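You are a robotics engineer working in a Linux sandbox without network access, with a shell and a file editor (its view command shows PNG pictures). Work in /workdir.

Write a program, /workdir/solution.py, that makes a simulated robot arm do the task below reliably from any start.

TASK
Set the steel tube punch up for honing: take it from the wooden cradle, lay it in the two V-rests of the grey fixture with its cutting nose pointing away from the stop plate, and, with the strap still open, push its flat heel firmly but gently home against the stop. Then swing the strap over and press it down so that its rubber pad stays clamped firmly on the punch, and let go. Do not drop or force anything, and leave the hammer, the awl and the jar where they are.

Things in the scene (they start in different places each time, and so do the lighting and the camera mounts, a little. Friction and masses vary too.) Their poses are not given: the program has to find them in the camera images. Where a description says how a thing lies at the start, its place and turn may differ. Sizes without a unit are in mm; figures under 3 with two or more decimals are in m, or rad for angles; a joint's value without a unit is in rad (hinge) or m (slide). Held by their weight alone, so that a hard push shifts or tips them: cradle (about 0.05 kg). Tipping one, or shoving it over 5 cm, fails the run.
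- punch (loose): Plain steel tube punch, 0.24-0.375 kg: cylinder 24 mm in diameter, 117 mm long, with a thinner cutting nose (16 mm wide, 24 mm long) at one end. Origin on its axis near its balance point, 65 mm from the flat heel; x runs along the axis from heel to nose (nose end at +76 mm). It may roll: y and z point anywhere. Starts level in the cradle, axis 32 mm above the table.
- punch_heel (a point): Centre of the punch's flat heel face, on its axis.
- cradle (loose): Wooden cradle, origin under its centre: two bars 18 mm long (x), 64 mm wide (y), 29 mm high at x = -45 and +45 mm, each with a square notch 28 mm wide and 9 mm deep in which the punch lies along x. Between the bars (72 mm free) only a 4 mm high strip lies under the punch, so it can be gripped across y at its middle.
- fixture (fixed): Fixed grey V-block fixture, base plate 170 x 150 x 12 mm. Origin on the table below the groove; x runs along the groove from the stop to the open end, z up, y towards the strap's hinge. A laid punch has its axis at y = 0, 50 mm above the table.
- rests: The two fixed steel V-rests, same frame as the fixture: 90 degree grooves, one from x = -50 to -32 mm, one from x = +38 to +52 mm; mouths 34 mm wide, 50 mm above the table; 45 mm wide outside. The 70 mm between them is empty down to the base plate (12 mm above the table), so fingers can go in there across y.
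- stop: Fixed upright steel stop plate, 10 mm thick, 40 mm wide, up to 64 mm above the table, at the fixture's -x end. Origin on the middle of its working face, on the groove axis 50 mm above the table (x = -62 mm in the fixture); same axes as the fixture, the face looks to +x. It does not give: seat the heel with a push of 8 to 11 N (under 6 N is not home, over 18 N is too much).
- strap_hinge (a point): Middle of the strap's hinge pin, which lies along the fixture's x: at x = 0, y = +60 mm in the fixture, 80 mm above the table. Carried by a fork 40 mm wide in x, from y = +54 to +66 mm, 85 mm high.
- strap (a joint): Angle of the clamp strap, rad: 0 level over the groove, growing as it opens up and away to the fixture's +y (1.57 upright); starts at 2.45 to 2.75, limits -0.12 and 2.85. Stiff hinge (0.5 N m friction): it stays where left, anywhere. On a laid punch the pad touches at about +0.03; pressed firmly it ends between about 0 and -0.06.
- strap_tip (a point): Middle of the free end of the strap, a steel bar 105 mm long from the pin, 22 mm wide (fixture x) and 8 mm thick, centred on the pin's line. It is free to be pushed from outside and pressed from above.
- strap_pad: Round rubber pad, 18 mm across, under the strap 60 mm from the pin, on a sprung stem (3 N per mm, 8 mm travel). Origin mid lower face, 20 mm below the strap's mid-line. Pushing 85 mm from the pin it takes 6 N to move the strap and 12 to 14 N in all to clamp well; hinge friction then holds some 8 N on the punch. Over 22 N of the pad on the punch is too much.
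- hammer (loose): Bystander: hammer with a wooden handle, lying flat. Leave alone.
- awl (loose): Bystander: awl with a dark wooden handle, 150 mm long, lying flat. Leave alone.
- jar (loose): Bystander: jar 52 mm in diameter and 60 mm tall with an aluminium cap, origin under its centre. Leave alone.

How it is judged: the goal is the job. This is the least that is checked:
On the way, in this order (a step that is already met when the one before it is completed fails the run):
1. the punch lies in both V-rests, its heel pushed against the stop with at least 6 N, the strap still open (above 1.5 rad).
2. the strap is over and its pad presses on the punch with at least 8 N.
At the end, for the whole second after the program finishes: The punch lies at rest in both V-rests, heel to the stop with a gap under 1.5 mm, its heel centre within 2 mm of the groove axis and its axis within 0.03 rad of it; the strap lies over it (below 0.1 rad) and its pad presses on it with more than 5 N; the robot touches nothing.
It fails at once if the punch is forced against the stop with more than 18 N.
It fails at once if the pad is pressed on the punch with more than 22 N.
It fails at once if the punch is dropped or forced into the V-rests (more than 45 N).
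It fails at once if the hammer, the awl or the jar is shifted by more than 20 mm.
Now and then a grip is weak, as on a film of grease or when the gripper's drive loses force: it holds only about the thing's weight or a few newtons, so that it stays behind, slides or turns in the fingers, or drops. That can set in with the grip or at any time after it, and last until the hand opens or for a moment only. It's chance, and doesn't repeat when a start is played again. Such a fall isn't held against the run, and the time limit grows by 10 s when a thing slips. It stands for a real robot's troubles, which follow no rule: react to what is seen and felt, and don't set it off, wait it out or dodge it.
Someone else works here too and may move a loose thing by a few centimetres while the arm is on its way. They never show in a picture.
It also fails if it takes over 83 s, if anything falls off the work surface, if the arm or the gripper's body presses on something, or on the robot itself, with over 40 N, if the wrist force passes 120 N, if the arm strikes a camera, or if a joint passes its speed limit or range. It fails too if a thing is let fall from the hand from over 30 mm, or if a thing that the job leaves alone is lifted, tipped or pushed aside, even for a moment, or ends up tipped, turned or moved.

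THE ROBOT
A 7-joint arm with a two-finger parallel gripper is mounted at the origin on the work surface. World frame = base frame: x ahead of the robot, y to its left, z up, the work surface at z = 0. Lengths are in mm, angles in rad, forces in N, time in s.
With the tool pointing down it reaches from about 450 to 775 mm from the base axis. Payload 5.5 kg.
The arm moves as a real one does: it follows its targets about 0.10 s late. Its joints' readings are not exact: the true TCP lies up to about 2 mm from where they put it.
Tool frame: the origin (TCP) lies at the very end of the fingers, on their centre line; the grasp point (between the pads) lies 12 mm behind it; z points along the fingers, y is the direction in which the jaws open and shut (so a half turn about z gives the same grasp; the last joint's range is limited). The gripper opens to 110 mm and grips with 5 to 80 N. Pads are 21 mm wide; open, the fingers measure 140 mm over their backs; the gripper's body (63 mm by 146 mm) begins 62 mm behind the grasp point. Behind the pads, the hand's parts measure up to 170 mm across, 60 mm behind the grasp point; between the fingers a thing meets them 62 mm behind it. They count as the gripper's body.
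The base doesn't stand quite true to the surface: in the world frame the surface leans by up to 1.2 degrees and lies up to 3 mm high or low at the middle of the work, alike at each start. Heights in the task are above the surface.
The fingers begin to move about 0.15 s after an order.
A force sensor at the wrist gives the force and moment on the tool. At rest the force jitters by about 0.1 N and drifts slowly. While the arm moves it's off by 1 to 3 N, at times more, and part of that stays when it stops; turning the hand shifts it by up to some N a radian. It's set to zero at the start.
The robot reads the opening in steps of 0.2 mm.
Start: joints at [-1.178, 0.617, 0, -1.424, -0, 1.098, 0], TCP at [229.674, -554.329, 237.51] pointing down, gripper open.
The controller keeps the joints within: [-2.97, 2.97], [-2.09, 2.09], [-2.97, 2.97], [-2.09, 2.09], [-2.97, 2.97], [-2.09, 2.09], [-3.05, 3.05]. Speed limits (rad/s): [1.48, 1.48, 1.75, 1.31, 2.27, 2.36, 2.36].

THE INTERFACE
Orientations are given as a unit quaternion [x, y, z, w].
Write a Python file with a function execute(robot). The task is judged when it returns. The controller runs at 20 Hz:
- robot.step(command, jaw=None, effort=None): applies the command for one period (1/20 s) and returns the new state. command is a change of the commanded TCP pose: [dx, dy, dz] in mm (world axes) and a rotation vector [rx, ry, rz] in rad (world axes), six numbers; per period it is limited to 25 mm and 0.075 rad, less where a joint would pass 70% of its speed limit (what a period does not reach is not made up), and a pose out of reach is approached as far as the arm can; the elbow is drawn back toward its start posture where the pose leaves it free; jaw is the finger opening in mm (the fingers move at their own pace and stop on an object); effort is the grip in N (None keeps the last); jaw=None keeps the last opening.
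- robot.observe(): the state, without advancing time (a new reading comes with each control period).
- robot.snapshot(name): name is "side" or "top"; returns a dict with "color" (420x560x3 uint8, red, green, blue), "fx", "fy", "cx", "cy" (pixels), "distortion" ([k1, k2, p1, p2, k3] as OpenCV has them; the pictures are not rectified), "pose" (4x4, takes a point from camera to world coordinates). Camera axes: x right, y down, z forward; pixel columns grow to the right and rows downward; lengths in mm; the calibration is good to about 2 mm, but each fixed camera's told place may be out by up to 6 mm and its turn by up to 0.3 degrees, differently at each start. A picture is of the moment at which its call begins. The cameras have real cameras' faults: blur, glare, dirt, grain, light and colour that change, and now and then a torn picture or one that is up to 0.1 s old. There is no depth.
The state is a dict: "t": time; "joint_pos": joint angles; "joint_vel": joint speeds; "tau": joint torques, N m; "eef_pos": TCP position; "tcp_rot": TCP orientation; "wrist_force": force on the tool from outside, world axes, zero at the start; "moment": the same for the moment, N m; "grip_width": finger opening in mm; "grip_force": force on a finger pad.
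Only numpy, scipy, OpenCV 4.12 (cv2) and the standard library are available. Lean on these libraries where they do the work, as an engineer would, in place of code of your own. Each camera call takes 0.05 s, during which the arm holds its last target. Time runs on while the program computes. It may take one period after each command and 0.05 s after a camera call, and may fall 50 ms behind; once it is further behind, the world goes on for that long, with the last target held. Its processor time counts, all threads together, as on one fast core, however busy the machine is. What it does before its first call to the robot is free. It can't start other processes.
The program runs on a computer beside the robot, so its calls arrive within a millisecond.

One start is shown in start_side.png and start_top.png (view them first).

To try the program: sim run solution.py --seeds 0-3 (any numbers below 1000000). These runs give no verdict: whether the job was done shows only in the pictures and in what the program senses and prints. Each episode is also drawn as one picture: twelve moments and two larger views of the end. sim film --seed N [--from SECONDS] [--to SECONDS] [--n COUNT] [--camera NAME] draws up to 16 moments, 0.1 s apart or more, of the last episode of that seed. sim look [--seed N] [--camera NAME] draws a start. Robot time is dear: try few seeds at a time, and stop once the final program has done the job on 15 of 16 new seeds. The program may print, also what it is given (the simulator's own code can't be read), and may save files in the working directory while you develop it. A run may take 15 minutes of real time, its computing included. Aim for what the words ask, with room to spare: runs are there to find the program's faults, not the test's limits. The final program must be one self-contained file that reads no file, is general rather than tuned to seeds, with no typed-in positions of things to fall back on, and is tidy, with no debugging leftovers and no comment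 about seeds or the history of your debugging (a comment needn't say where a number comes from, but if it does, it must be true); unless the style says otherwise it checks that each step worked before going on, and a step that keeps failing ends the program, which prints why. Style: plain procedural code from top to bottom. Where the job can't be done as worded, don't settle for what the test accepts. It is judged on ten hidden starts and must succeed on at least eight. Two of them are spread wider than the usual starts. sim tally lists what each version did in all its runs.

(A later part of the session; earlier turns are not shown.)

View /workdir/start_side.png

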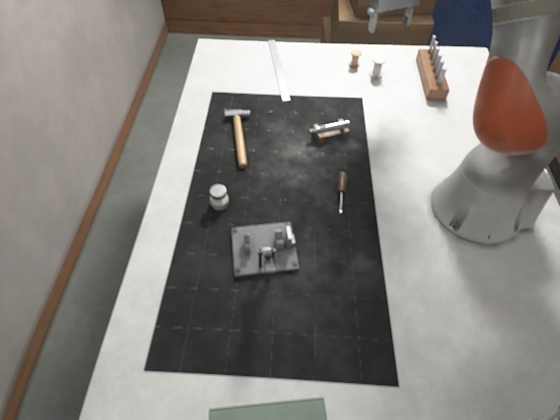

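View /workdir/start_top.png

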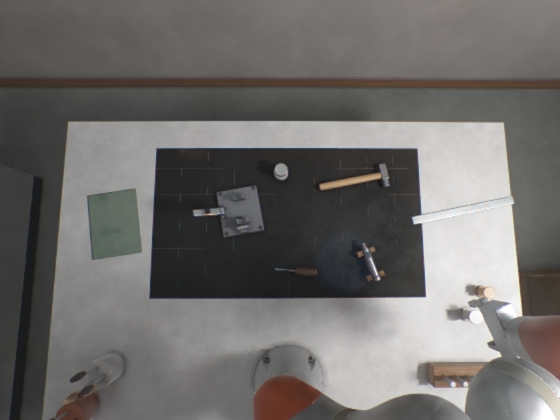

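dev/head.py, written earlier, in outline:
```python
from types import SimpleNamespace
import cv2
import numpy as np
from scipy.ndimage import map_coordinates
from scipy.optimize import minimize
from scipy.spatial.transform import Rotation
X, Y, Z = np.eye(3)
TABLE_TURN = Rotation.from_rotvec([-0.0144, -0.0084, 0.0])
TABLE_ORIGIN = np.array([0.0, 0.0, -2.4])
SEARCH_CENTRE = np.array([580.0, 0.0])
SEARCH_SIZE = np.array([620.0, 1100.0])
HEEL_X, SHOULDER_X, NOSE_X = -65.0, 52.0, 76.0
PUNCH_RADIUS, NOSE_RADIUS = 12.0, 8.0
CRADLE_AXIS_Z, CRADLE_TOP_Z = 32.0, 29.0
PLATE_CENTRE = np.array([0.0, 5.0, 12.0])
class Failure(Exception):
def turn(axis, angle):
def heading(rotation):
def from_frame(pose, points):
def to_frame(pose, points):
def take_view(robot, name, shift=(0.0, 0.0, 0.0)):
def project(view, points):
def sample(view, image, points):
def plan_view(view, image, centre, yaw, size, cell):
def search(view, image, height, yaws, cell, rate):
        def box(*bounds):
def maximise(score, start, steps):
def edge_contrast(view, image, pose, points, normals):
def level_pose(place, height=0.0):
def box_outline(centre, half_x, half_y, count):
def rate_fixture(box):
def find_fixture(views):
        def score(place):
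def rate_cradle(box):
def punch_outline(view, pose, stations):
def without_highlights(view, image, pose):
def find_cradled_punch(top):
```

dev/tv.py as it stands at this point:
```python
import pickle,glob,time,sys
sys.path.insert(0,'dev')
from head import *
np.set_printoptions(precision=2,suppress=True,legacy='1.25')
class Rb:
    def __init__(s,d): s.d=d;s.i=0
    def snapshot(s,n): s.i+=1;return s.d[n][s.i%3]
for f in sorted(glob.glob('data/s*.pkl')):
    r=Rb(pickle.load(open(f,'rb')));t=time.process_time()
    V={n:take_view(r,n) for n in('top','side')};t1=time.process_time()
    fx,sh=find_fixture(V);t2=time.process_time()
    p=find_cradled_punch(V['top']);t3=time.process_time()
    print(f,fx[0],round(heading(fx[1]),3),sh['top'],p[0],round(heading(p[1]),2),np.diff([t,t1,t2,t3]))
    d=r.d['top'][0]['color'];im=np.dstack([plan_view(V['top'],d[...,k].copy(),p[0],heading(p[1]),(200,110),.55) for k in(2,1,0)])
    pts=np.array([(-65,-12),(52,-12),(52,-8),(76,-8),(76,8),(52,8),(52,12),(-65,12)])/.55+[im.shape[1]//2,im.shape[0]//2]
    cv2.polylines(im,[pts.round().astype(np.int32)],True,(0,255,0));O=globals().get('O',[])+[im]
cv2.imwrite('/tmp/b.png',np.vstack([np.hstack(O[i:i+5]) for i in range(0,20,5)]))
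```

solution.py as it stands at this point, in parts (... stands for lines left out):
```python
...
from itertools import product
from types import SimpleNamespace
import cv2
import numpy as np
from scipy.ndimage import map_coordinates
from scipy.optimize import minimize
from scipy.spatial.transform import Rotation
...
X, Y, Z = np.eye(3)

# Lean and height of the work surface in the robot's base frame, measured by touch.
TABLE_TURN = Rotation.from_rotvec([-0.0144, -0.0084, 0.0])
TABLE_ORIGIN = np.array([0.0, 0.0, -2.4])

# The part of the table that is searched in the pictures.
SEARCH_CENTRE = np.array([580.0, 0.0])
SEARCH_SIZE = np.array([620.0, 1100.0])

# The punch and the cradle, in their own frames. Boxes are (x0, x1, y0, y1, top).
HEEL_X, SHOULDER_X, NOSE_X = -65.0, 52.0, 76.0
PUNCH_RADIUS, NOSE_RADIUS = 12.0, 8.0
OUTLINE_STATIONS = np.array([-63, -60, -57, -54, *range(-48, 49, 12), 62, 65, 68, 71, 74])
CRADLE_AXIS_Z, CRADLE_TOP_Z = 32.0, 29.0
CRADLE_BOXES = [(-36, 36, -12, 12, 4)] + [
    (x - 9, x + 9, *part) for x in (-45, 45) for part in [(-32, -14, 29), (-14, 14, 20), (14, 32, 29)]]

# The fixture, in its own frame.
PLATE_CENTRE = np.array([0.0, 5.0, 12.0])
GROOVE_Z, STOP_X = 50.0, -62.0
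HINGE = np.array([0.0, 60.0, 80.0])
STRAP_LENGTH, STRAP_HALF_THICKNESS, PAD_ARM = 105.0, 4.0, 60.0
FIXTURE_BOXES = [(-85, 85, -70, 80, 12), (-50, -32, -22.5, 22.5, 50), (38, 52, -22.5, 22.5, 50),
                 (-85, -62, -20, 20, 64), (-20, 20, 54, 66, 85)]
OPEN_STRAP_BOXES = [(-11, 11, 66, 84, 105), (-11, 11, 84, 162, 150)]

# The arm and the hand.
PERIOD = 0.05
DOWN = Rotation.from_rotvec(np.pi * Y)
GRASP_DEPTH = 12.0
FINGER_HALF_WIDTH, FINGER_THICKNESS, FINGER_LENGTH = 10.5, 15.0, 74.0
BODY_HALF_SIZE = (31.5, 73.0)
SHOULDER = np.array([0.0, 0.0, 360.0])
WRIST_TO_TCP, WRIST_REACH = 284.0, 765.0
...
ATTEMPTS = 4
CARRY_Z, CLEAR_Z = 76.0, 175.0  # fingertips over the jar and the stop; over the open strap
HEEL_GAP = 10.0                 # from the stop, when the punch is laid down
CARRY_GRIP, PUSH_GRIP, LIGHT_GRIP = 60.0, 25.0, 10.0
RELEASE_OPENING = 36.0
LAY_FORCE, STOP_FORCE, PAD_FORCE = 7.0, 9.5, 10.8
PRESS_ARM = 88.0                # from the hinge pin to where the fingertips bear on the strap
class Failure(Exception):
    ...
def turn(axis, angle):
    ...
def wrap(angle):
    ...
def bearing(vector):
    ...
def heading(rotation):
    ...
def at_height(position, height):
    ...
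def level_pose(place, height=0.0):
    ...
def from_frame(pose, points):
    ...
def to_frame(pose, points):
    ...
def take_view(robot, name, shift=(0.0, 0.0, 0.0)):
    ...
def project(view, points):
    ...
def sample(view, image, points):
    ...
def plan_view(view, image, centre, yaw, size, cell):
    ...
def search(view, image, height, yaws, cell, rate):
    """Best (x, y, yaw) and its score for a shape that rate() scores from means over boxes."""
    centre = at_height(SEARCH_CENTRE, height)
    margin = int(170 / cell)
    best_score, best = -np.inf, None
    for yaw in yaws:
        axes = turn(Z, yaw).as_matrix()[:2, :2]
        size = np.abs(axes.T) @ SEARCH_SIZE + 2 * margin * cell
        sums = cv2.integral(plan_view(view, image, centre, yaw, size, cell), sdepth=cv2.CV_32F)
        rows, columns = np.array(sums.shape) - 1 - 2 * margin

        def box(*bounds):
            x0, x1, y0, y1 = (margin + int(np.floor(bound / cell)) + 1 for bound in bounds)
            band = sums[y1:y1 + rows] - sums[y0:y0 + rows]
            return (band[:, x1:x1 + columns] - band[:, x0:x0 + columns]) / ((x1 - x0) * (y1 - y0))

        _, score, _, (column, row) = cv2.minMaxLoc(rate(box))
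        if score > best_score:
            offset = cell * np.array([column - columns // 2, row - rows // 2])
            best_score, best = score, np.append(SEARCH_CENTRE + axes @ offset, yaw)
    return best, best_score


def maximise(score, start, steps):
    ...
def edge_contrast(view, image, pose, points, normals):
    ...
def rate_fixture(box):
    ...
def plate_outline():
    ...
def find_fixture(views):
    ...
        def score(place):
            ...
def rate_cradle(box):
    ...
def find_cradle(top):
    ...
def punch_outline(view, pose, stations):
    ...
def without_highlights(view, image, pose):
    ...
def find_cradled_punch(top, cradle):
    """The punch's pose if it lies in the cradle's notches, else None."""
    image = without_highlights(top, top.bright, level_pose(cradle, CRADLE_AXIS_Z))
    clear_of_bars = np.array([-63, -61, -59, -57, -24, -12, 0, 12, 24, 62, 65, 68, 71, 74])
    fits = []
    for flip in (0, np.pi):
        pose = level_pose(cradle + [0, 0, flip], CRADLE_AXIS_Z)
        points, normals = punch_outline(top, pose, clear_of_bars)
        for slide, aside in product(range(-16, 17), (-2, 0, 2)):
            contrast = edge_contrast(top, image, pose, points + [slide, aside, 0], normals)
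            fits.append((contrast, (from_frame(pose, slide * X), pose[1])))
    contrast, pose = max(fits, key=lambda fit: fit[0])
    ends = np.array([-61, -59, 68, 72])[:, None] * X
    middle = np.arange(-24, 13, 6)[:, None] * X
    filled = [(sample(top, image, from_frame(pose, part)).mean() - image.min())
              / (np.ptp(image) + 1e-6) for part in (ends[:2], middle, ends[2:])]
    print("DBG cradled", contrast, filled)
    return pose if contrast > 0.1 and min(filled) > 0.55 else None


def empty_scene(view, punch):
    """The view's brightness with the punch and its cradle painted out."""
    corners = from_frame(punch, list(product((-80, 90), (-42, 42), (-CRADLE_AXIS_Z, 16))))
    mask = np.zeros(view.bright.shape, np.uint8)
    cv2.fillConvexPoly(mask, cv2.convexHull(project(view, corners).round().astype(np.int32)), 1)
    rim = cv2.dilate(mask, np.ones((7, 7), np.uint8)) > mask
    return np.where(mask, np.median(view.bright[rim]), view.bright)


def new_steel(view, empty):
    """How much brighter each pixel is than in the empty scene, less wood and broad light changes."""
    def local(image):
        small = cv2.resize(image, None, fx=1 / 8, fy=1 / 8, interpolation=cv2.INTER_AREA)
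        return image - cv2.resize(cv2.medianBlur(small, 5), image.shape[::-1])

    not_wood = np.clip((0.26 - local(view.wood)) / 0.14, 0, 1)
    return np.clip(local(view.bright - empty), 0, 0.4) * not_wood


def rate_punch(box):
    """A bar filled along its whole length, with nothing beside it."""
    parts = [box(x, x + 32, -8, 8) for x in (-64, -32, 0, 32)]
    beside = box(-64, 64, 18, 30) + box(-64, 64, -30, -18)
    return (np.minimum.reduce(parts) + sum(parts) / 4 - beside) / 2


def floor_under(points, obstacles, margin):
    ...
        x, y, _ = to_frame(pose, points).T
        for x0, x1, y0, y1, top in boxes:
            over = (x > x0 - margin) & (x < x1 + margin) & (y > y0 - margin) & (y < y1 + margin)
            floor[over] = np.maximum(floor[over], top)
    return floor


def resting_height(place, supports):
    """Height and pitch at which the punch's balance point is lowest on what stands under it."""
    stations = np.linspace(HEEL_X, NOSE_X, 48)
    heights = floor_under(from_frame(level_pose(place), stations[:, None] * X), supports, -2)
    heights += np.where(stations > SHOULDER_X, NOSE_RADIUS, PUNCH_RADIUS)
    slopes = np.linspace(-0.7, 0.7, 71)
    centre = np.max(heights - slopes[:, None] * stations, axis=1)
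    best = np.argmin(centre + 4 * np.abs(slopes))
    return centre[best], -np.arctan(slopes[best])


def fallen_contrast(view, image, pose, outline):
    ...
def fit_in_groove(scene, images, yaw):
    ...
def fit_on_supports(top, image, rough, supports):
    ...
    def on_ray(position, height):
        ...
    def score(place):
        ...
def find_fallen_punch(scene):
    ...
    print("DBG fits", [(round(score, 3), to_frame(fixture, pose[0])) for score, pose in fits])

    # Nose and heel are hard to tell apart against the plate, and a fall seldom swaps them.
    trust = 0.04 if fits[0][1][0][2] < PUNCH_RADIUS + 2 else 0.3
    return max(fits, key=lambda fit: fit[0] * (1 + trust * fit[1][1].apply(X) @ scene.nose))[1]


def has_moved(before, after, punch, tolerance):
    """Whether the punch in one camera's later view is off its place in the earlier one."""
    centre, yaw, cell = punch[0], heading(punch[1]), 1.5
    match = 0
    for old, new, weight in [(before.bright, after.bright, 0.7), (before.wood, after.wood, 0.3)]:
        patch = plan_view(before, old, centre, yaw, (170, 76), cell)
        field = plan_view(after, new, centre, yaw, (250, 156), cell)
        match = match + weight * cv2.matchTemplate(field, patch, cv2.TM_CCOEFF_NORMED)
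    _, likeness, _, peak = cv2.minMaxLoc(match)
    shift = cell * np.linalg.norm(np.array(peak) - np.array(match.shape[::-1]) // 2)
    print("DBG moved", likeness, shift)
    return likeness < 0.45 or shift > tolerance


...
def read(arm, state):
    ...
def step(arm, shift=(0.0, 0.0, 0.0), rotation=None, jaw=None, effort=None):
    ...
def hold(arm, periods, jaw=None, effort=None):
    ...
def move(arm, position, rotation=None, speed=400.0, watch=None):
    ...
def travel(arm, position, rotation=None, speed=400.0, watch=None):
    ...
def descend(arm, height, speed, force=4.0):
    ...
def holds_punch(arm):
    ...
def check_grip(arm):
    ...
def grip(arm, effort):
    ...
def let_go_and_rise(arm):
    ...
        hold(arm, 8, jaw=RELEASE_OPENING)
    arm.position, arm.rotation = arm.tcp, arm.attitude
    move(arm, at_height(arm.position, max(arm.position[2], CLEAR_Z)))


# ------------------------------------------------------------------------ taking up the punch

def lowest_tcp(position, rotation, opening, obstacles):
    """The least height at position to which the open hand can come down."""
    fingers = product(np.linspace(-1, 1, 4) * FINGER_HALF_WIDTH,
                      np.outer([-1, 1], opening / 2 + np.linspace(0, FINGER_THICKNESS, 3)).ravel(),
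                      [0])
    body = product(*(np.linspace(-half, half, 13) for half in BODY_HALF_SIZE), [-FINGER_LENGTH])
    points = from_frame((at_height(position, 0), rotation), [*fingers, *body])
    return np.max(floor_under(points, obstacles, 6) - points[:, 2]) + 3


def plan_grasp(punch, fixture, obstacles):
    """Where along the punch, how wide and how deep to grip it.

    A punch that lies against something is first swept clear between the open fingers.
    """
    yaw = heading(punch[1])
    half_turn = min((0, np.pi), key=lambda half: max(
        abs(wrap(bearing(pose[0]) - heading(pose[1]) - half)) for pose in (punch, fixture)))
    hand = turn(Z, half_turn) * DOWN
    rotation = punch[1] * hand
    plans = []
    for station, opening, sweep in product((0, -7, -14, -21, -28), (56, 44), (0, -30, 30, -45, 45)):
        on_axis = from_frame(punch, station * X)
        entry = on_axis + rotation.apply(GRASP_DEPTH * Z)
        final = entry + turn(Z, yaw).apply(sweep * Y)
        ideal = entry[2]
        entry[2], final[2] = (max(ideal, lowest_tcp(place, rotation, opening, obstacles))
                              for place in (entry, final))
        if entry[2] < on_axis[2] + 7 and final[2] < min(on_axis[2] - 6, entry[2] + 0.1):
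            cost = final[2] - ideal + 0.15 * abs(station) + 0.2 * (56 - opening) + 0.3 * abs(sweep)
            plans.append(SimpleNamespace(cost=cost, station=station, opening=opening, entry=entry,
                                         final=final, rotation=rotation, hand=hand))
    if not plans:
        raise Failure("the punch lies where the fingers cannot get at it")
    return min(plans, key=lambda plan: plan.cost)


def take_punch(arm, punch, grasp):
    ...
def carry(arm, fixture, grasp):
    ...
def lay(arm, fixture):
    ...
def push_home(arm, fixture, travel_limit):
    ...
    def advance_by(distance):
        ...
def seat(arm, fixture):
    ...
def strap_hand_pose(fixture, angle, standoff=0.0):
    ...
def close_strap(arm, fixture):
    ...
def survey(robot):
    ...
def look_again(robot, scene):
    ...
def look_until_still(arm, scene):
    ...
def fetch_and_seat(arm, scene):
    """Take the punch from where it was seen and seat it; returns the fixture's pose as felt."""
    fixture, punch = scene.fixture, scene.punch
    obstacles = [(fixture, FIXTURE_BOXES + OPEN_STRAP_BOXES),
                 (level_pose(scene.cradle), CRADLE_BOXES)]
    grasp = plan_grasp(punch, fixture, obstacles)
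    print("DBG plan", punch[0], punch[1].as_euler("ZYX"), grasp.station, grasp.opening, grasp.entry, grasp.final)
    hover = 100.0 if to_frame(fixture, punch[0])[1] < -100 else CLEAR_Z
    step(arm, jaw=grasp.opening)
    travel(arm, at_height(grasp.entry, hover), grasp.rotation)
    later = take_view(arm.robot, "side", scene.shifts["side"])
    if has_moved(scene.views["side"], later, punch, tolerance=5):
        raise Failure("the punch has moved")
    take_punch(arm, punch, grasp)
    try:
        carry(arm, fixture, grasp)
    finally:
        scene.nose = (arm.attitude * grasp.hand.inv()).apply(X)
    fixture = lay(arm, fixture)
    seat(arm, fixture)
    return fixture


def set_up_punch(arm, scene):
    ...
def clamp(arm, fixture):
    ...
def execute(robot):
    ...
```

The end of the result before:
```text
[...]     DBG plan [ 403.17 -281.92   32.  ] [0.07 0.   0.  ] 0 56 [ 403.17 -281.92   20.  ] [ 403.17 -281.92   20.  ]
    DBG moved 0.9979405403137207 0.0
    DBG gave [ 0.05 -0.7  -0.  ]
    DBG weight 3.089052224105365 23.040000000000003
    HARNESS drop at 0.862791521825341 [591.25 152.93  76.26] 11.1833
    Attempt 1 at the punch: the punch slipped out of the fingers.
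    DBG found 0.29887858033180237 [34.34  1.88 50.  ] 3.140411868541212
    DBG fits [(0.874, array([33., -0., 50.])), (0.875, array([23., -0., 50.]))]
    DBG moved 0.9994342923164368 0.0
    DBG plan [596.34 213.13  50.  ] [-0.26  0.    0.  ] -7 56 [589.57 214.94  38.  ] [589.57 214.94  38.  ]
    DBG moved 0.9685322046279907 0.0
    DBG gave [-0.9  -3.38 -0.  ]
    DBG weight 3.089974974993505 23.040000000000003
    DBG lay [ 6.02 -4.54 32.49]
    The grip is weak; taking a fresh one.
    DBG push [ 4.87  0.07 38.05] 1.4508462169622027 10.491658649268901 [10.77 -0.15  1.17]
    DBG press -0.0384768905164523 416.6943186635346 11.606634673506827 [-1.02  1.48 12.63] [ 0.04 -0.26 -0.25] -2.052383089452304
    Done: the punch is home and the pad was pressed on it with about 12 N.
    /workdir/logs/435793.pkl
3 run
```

```bash
cd /workdir; ls -la logs | sort -k5 -n | tail -3; mkdir -p d2; cp logs/422844.pkl logs/433387.pkl d2/; cp logs/421854.pkl logs/435793.pkl drops/; python3 dev/fall.py 'd2/*' 3 | grep -v DBG; sim film --seed 17 --from 11.8 --to 20 --n 8 --camera top
```

View /tmp/f0.png

```bash
cd /workdir; ls -t pics | head -12; cp pics/$(ls -t pics | grep 'film.*_17' | head -1) /tmp/a.png
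```

View /tmp/a.png

```text
-rw-r--r-- 1 agent agent 33362052 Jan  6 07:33 422844.pkl
-rw-r--r-- 1 agent agent 33922662 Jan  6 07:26 413106.pkl
-rw-r--r-- 1 agent agent 67108864 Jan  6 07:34 440301.pkl
d2/422844.pkl 15 t 0.59 [-10.03 -33.54  42.14] [ 0.55 -0.25 -0.  ]
d2/422844.pkl 16 t 0.56 [-10.07 -33.48  42.14] [ 0.55 -0.25  0.  ]
d2/422844.pkl 18 t 0.56 [-10.02 -33.53  42.14] [ 0.55 -0.25  0.  ]
d2/433387.pkl 15 t 0.6 [-683.61   38.14   12.  ] [0.67 0.   0.  ]
d2/433387.pkl 16 t 0.64 [-687.88   41.84   12.  ] [0.84 0.   0.  ]
d2/433387.pkl 17 t 0.58 [ 19.59 -11.33  52.6 ] [ 0.29 -0.41 -0.  ]
picture: /workdir/pics/part_3_17.png
```

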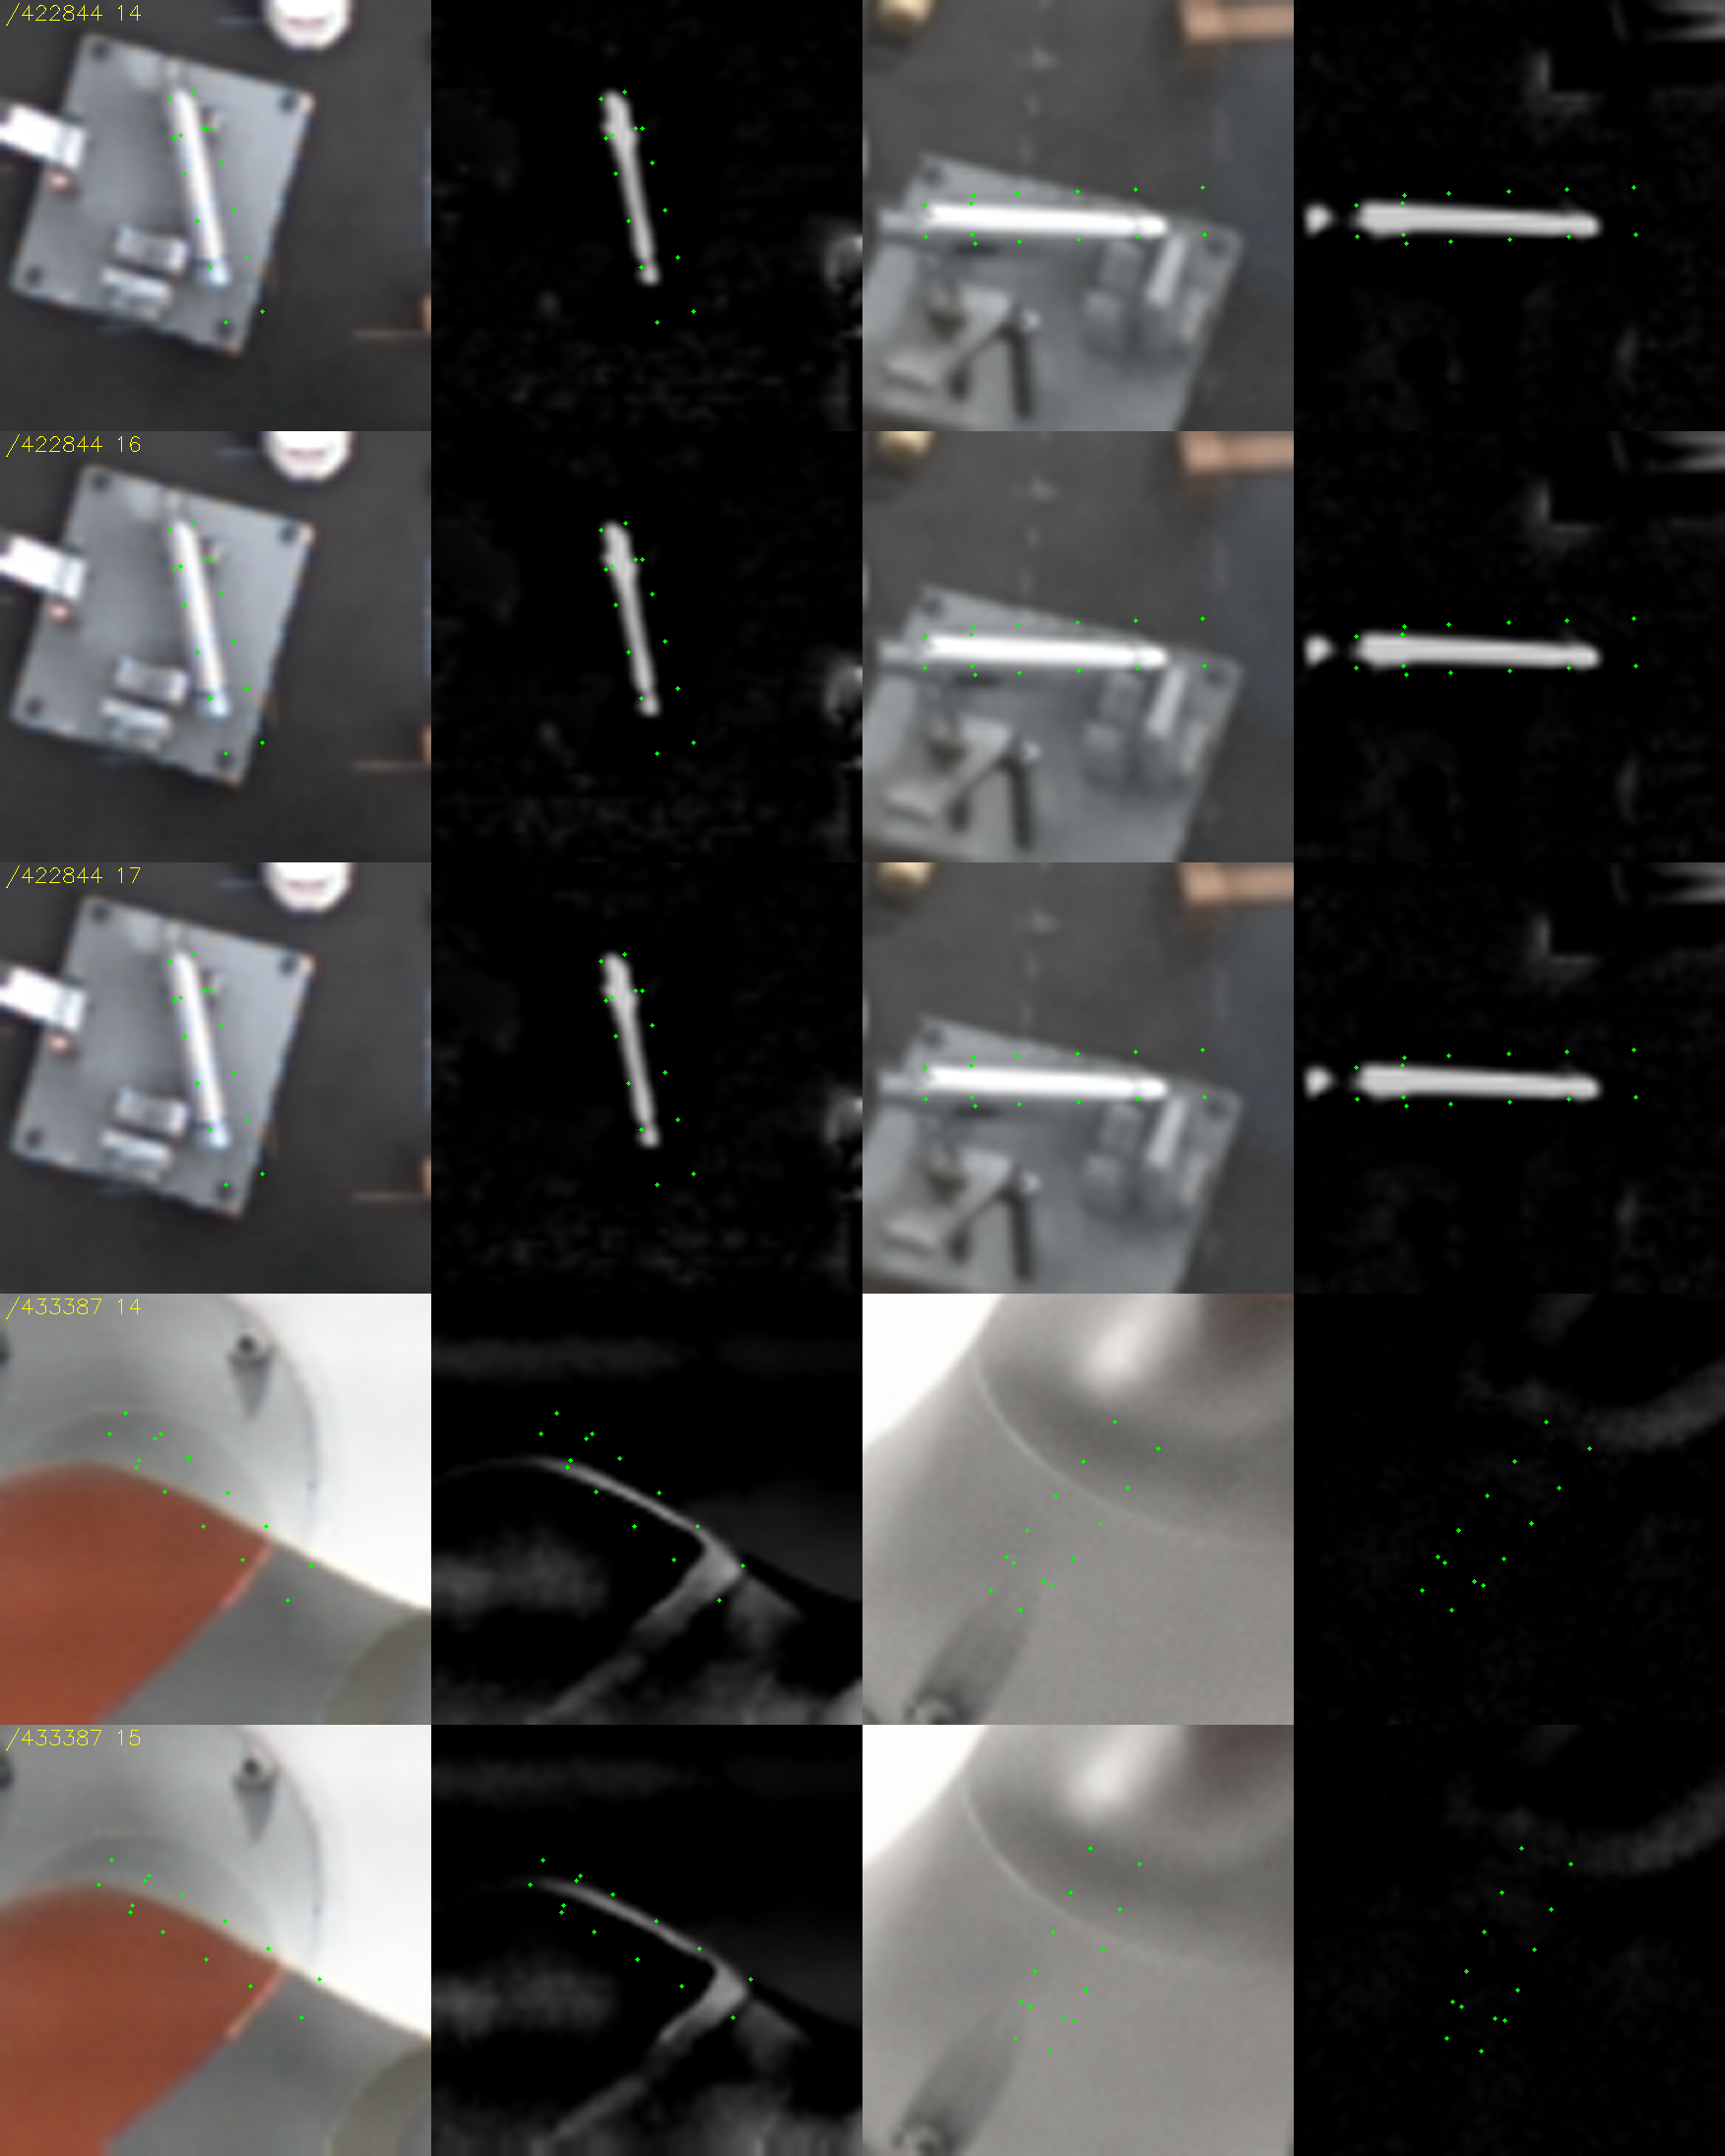

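```text
part_3_17.png
film_44_19.png
film_44_18.png
film_44_17.png
film_41_14.png
film_41_13.png
film_41_12.png
part_2_11.png
part_1_12.png
film_38_16.png
film_38_15.png
film_38_14.png
```

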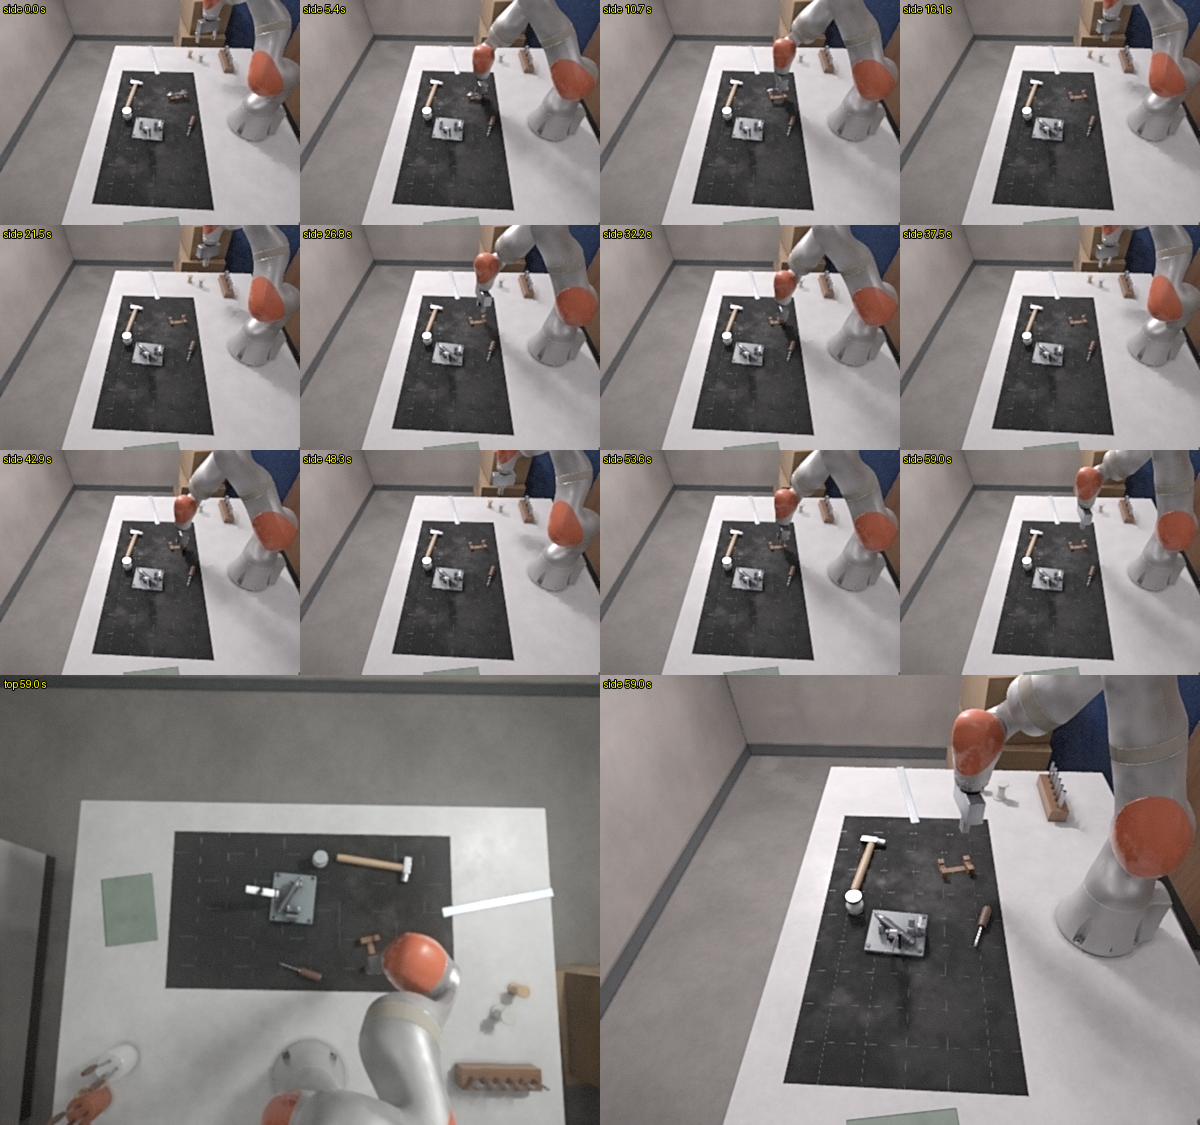

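```bash
cd /workdir; python3 - <<'E'
s=open('solution.py').read()
def rep(a,b):
    global s
    assert s.count(a)==1,a
    s=s.replace(a,b)
def between(a,b,new):
    global s
    i=s.index(a);j=s.index(b,i);s=s[:i]+new+s[j:]
between('CRADLE_BOXES =','\n\n# The fixture','''CRADLE_BOXES = [(-36, 36, -12, 12, 4),
                (-54, -36, -32, 32, 20), (-54, -36, -32, -14, 29), (-54, -36, 14, 32, 29),
                (36, 54, -32, 32, 20), (36, 54, -32, -14, 29), (36, 54, 14, 32, 29)]''')
between('FIXTURE_BOXES =','OPEN_STRAP','''FIXTURE_BOXES = [(-85, 85, -70, 80, 12), (-85, -62, -20, 20, 64), (-20, 20, 54, 66, 85),
                 (-50, -32, -23, 23, 38), (-50, -32, -23, -9, 50), (-50, -32, 9, 23, 50),
                 (38, 52, -23, 23, 38), (38, 52, -23, -9, 50), (38, 52, 9, 23, 50)]
''')
rep('''SEARCH_CENTRE = np.array([580.0, 0.0])
SEARCH_SIZE = np.array([620.0, 1100.0])''','''SEARCH_CENTRE = np.array([570.0, 20.0])
SEARCH_SIZE = np.array([520.0, 1000.0])''')
between('        _, score, _, (column, row)','    return best, best_score','''        across, along = cell * (np.indices((rows, columns), sparse=True)[0] - rows // 2), cell * (np.arange(columns) - columns // 2)
        dx, dy = (axis[0] * along + axis[1] * across for axis in axes)
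        inside = (np.abs(dx) < SEARCH_SIZE[0] / 2) & (np.abs(dy) < SEARCH_SIZE[1] / 2)
        _, score, _, (column, row) = cv2.minMaxLoc(rate(box), inside.astype(np.uint8))
        if score > best_score:
            best_score = score
            best = np.append(SEARCH_CENTRE + [dx[row, column], dy[row, column]], yaw)
''')
rep('''        across, along = cell * (np.indices((rows, columns), sparse=True)[0] - rows // 2), cell * (np.arange(columns) - columns // 2)
''','''        along = cell * (np.arange(columns) - columns // 2)
        across = cell * (np.arange(rows) - rows // 2)[:, None]
''')
between('    ends = np.array([-61','def empty_scene','''
    # An empty cradle shows wood along its middle; a punch that lies askew leaves an end bare.
    def along_axis(layer, stations, aside=0):
        return sample(top, layer, from_frame(pose, np.outer(stations, X) + aside * Y)).mean()

    ears = (along_axis(top.wood, [-45, 45], -23) + along_axis(top.wood, [-45, 45], 23)) / 2
    steel = along_axis(top.wood, range(-48, 49, 4)) < (ears + np.median(top.wood)) / 2
    ends = min(along_axis(image, [-61, -59]), along_axis(image, [68, 72]))
    filled = ends > (image.min() + image.max()) / 2
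    print("DBG cradled", contrast, ears, along_axis(top.wood, range(-48, 49, 4)), np.median(top.wood), (ends - image.min()) / np.ptp(image))
    return pose if contrast > 0.1 and steel and filled else None


''')
between('def new_steel','def rate_punch','''def steel_change(view, empty):
    """How much brighter each pixel is than in the empty scene, less wood and broad light changes."""
    def local(image):
        small = cv2.resize(image, None, fx=1 / 8, fy=1 / 8, interpolation=cv2.INTER_AREA)
        return image - cv2.resize(cv2.medianBlur(small, 5), image.shape[::-1])

    not_wood = np.clip((0.26 - local(view.wood)) / 0.14, 0, 1)
    return np.clip(local(view.bright - empty), -0.4, 0.4) * not_wood


''')
between('def resting_height','def has_moved','''def resting_pose(place, supports):
    """The pose at this place in which the punch's balance point is lowest on its supports."""
    stations = np.linspace(HEEL_X, NOSE_X, 48)
    heights = floor_under(from_frame(level_pose(place), np.outer(stations, X)), supports, -2)
    heights += np.where(stations > SHOULDER_X, NOSE_RADIUS, PUNCH_RADIUS)
    slopes = np.linspace(-0.7, 0.7, 71)
    centre = np.max(heights - np.outer(slopes, stations), axis=1)
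    best = np.argmin(centre + 4 * np.abs(slopes))
    return at_height(place, centre[best]), turn(Z, place[2]) * turn(Y, -np.arctan(slopes[best]))


def fit_fallen_punch(views, images, rough, supports):
    """Score and pose of the resting punch near a rough place, judged in both cameras.

    The outline is probed at two widths, since often only a streak of the punch stands out.
    """
    stations = np.array([-63, -60, -57, -54, *range(-48, 49, 12), 62, 65, 68, 71, 74])
    outlines = {}
    for name, view in views.items():
        points, normals = punch_outline(view, level_pose(rough), stations)
        outlines[name] = np.vstack([points, points]), np.vstack([normals, 2 * normals])

    def score(place):
        pose = resting_pose(place, supports)
        return sum(weight * edge_contrast(views[name], images[name], pose, *outlines[name])
                   for name, weight in [("top", 1.0), ("side", 0.6)])

    offsets = turn(Z, rough[2]).apply(list(product(range(-30, 31, 5), range(-8, 9, 4), [0])))
    place, contrast = maximise(score, max(rough + offsets, key=score), np.array([3, 3, 0.05]))
    return contrast, resting_pose(place, supports)


def find_fallen_punch(scene):
    """The pose of a punch that lies anywhere: on the mat, on the fixture or across the cradle."""
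    changes = {name: steel_change(view, scene.empty[name]) for name, view in scene.views.items()}
    for darkening in (0, 1):  # against the plate the punch may be the darker of the two
        images = {name: np.maximum(change, -darkening * change) for name, change in changes.items()}
        rough, found = search(scene.views["top"], images["top"], GROOVE_Z / 2,
                              np.arange(0, np.pi, 0.06), 4, rate_punch)
        print("DBG found", found, to_frame(scene.fixture, at_height(rough, 25)), rough[2] - heading(scene.fixture[1]))
        if found > 0.055:
            break
    else:
        raise Failure("the punch is nowhere to be seen")
    supports = [(scene.fixture, FIXTURE_BOXES), (level_pose(scene.cradle), CRADLE_BOXES)]
    fits = [fit_fallen_punch(scene.views, images, rough + flip * Z, supports) for flip in (0, np.pi)]
    print("DBG fits", [(round(score, 3), to_frame(scene.fixture, pose[0])) for score, pose in fits])

    # Nose and heel are hard to tell apart against the plate, and a fall seldom swaps them.
    on_mat = all(pose[0][2] < PUNCH_RADIUS + 2 for _, pose in fits)
    trust = 0.04 if on_mat else 0.3
    return max(fits, key=lambda fit: fit[0] * (1 + trust * fit[1][1].apply(X) @ scene.nose))[1]


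''')
between('OUTLINE_STATIONS =','CRADLE_AXIS_Z, CRADLE_TOP_Z =','')
rep('def lowest_tcp(position, rotation, opening, obstacles):','def lowest_tcp(position, rotation, opening, obstacles, margin):')
rep('obstacles, 6) - points','obstacles, margin) - points')
between('    plans = []','    if not plans','''    plans = []
    for margin in (6, 2):
        for station, opening, sweep in product((0, -7, -14, -21, -28), (56, 44, 36),
                                               (0, -30, 30, -45, 45)):
            on_axis = from_frame(punch, station * X)
            entry = on_axis + rotation.apply(GRASP_DEPTH * Z)
            final = entry + turn(Z, yaw).apply(sweep * Y)
            ideal = entry[2]
            for place in (entry, final):
                place[2] = max(ideal, lowest_tcp(place, rotation, opening, obstacles, margin))
            if entry[2] < on_axis[2] + 7 and final[2] < min(on_axis[2] - 6, entry[2] + 0.1):
                cost = final[2] - ideal - 0.15 * station - 0.3 * opening + 0.3 * abs(sweep)
                plans.append(SimpleNamespace(cost=cost, station=station, opening=opening, hand=hand,
                                             entry=entry, final=final, rotation=rotation))
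        if plans:
            return min(plans, key=lambda plan: plan.cost)
''')
rep('''    if not plans:
        raise Failure("the punch lies where the fingers cannot get at it")
    return min(plans, key=lambda plan: plan.cost)
''','''    raise Failure("the punch lies where the fingers cannot get at it")
''')
open('solution.py','w').write(s)
s=open('dev/fall.py').read()
rep('new_steel','steel_change')
rep("    row=[]\n","""    try:
        gp=plan_grasp(p,sc.fixture,[(sc.fixture,FIXTURE_BOXES+OPEN_STRAP_BOXES),(level_pose(sc.cradle),CRADLE_BOXES)]);print('   plan',gp.station,gp.opening,gp.entry,gp.final)
    except Failure as e:print('   ',e)
    row=[]
""")
open('dev/fall.py','w').write(s)
s=open('dev/wrap.py').read()
s=s.replace("(r.L,r.P)","(r.L,r.P[:60]+r.P[60:][-2:])").replace("(s.L,s.P)","(s.L,s.P[:60])")
open('dev/wrap.py','w').write(s)
E
python3 dev/fall.py 'drops/*' 1; python3 dev/fall.py 'd2/*' 1; sed -i 's/^from head import/sys.path.insert(0,".")\nfrom solution import/; s/find_cradled_punch(V\[.top.\])/find_cradled_punch(V["top"],find_cradle(V["top"]))/' dev/tv.py; python3 dev/tv.py | paste - -
```

View /tmp/f0.png

```text
DBG cradled 0.024672639 0.14374419 0.23678543 0.029484024 0.0
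DBG found 0.17452216148376465 [ 5.13  0.44 25.  ] 3.159580953887946
DBG fits [(0.303, array([20.11, -1.44, 49.2 ])), (0.312, array([ 8.91, -2.08, 50.  ]))]
drops/409096a.pkl 15 t 0.58 [ 8.91 -2.08 50.  ] [0. 0. 0.]
   plan 0 56 [589.22  61.87  38.  ] [589.22  61.87  38.  ]
DBG cradled 0.08943043 0.28725985 0.35529447 0.028719768 0.0
DBG found 0.3932446241378784 [ 60.83 -82.01  25.  ] 3.154228346661946
DBG fits [(0.418, array([ 71.15, -83.41,  12.  ])), (0.502, array([ 60.85, -83.45,  12.  ]))]
drops/409593a.pkl 14 t 0.65 [ 60.85 -83.45  12.  ] [0.03 0.   0.  ]
   plan 0 44 [558.31  38.2   15.  ] [550.96   9.12   3.  ]
DBG cradled 0.10751261 0.34171656 0.43394196 0.05805192 0.070197254
DBG found 0.14885400235652924 [31.75  9.41 25.  ] 3.155439986656529
DBG fits [(0.284, array([34.12,  1.51, 49.68])), (0.263, array([22.92, -0.43, 50.  ]))]
drops/413106a.pkl 18 t 0.6 [22.92 -0.43 50.  ] [0. 0. 0.]
   plan -7 56 [507.77 240.16  38.  ] [507.77 240.16  38.  ]
DBG cradled 0.08142028 0.27289265 0.38070026 0.021862574 0.23592986
DBG found 0.39664968848228455 [ 127.94 -185.31   25.  ] 0.24971650135874096
DBG fits [(0.347, array([ 132.36, -183.24,   12.  ])), (0.308, array([ 142.89, -181.7 ,   12.  ]))]
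drops/421854.pkl 14 t 0.62 [ 132.36 -183.24   12.  ] [0.26 0.   0.  ]
   plan 0 56 [ 574.9  -115.04    3.  ] [ 574.9  -115.04    3.  ]
DBG cradled 0.08041165 0.21138476 0.33176777 0.0026152122 0.19995476
DBG found 0.1662653684616089 [ 8.27 -3.11 25.  ] -0.03800148387122132
DBG fits [(0.283, array([16.54, -0.15, 50.  ])), (0.269, array([27.39, -1.47, 49.44]))]
drops/433387a.pkl 16 t 0.64 [16.54 -0.15 50.  ] [-0.02  0.    0.  ]
   plan 0 56 [673.67  54.39  38.  ] [673.67  54.39  38.  ]
DBG cradled 0.0645266 0.31556052 0.32463732 0.039284714 0.27907297
DBG found 0.3006781339645386 [39.5   6.67 25.  ] 3.1396629920748933
DBG fits [(0.384, array([33.3 , -1.34, 49.68])), (0.36, array([22.69, -0.24, 50.  ]))]
drops/435793.pkl 16 t 0.67 [22.69 -0.24 50.  ] [-0.02  0.    0.  ]
   plan -7 56 [589.24 214.82  38.  ] [589.24 214.82  38.  ]
DBG cradled 0.13817592 0.21780537 0.30213204 0.015599275 0.081914105
DBG found 0.3908338248729706 [-30.68 -79.26  25.  ] 3.1406368652709467
DBG fits [(0.444, array([-25.02, -83.9 ,  12.  ])), (0.508, array([-34.82, -84.24,  12.  ]))]
drops/436451a.pkl 14 t 0.61 [-34.82 -84.24  12.  ] [0.01 0.   0.  ]
   plan 0 44 [564.64 -16.6   15.  ] [560.7  -46.34   3.  ]
DBG cradled 0.06483281 0.29208103 0.386879 0.0141312955 0.0
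DBG found 0.22253958880901337 [  9.34 -19.39  25.  ] 0.43261732960620236
DBG fits [(0.21, array([  8.59, -17.93,  41.16])), (0.209, array([ 18.18, -14.87,  42.72]))]
d2/422844.pkl 15 t 0.73 [  8.59 -17.93  41.16] [ 0.39 -0.25 -0.  ]
   plan 0 56 [652.41  52.78  29.55] [652.41  52.78  29.55]
DBG cradled 0.06903933 0.25531405 0.3301655 0.0028946972 0.0
DBG found 0.06984921544790268 [43.65 -8.   25.  ] 0.26275978602491823
DBG fits [(0.157, array([ 21.77, -10.96,  43.5 ])), (0.173, array([31.51, -4.37, 46.26]))]
d2/433387.pkl 15 t 0.61 [ 21.77 -10.96  43.5 ] [ 0.29 -0.29 -0.  ]
   plan 0 56 [684.14  46.64  32.01] [684.14  46.64  32.01]
DBG cradled 0.33931708 0.35127956 -0.09646594 -0.026564106 0.9919673	data/s00.pkl [634.08 208.02   0.  ] 0.27 [ 1.65 -3.68  0.  ] [ 490.47 -327.42   32.  ] -0.11 [0.02 0.17 0.18]
DBG cradled 0.4697977 0.3634163 -0.12236622 0.0137150325 0.92475176	data/s01.pkl [578.87 217.05   0.  ] -0.29 [-3.75  1.7   0.  ] [ 592.38 -206.25   32.  ] -0.08 [0.01 0.17 0.17]
DBG cradled 0.59504116 0.44474086 -0.019829953 0.035879947 0.989891	data/s02.pkl [563.15 150.15   0.  ] -0.244 [1.29 3.62 0.  ] [ 609.57 -170.23   32.  ] -0.43 [0.01 0.17 0.19]
DBG cradled 0.37313646 0.30630758 -0.05886703 0.019653354 0.99110055	data/s03.pkl [616.77 153.14   0.  ] 0.048 [0.01 1.75 0.  ] [ 533.05 -195.82   32.  ] -0.43 [0.01 0.17 0.18]
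DBG cradled 0.39483476 0.32911503 -0.066140264 0.054157652 0.8055673	data/s04.pkl [548.3  243.58   0.  ] -0.252 [1.86 2.31 0.  ] [ 555.07 -148.46   32.  ] -0.06 [0.01 0.16 0.18]
DBG cradled 0.25316066 0.1671834 -0.16926834 -0.08101977 0.9856007	data/s05.pkl [578.81  94.01   0.  ] -0.129 [0.99 0.93 0.  ] [ 509.11 -366.14   32.  ] -0.59 [0.01 0.16 0.18]
DBG cradled 0.4559804 0.37637323 -0.03989942 0.010032348 1.0	data/s06.pkl [561.81 136.48   0.  ] -0.074 [1.9  3.14 0.  ] [ 518.08 -242.76   32.  ] 0.09 [0.01 0.17 0.18]
DBG cradled 0.44508943 0.36238003 -0.049162425 0.056008488 1.0	data/s07.pkl [523.4  163.49   0.  ] 0.171 [-2.28 -1.89  0.  ] [ 456.54 -291.92   32.  ] -0.59 [0.01 0.17 0.19]
DBG cradled 0.4136514 0.28400022 -0.025700392 0.0394555 0.9888807	data/s08.pkl [673.29  56.9    0.  ] 0.171 [-3.    5.72  0.  ] [ 500.12 -156.73   32.  ] 0.44 [0.01 0.19 0.2 ]
DBG cradled 0.43486816 0.36036143 -0.021221023 0.0503051 0.9913329	data/s09.pkl [506.09 216.96   0.  ] -0.161 [1.59 2.81 0.  ] [ 494.22 -246.41   32.  ] -0.15 [0.01 0.2  0.21]
DBG cradled 0.44019383 0.35462594 -0.14280517 0.010256579 0.96007824	data/s10.pkl [630.29  63.21   0.  ] -0.211 [-0.37  5.01  0.  ] [ 424.41 -343.58   32.  ] 0.47 [0.01 0.18 0.2 ]
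DBG cradled 0.40550128 0.42428267 -0.0076789474 0.022357624 0.9983545	data/s11.pkl [479.47  89.9    0.  ] -0.189 [ 0.5  -1.03  0.  ] [ 568.53 -230.22   32.  ] -0.05 [0.01 0.19 0.2 ]
DBG cradled 0.21483922 0.1687418 -0.009163147 0.029009491 0.9974475	data/s12.pkl [581.22  66.27   0.  ] -0.279 [ 6.31 -0.45  0.  ] [ 466.8  -235.77   32.  ] -0.8 [0.01 0.19 0.2 ]
DBG cradled 0.35256794 0.2169939 -0.056134954 0.015063623 0.991116	data/s13.pkl [610.94  61.99   0.  ] -0.141 [-4.06 -0.93  0.  ] [ 488.88 -123.29   32.  ] -0.35 [0.01 0.18 0.2 ]
DBG cradled 0.34197903 0.32169384 -0.041390862 0.0026955549 0.99994093	data/s14.pkl [657.48  51.01   0.  ] 0.217 [ 2.8 -2.   0. ] [ 623.87 -167.63   32.  ] 0.75 [0.01 0.19 0.2 ]
DBG cradled 0.37447485 0.36040515 -0.011475363 0.029477168 0.99765134	data/s15.pkl [522.3 135.    0. ] -0.274 [-1.39  1.03  0.  ] [ 458.76 -234.5    32.  ] -0.48 [0.01 0.18 0.2 ]
DBG cradled 0.36831743 0.35563916 0.053511836 0.057625998 0.9996367	data/s16.pkl [491.84 242.06   0.  ] -0.095 [3.92 0.21 0.  ] [ 567.15 -264.15   32.  ] 0.68 [0.02 0.21 0.21]
DBG cradled 0.23440918 0.30019566 -0.086233184 -0.0072283437 1.0	data/s17.pkl [598.14  60.65   0.  ] -0.079 [ 3.62 -4.43  0.  ] [ 413.53 -206.01   32.  ] 0.24 [0.01 0.2  0.23]
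DBG cradled 0.5123546 0.37082064 -0.07031702 0.014347516 0.9667094	data/s18.pkl [645.58  71.82   0.  ] -0.252 [-0.4   3.87  0.  ] [ 530.41 -132.75   32.  ] 0.11 [0.01 0.23 0.23]
DBG cradled 0.3774697 0.37557143 -0.078159615 0.0398667 1.0	data/s19.pkl [574.09 218.99   0.  ] -0.26 [ 2.09 -1.96  0.  ] [ 401.07 -279.97   32.  ] 0.07 [0.02 0.23 0.21]
```

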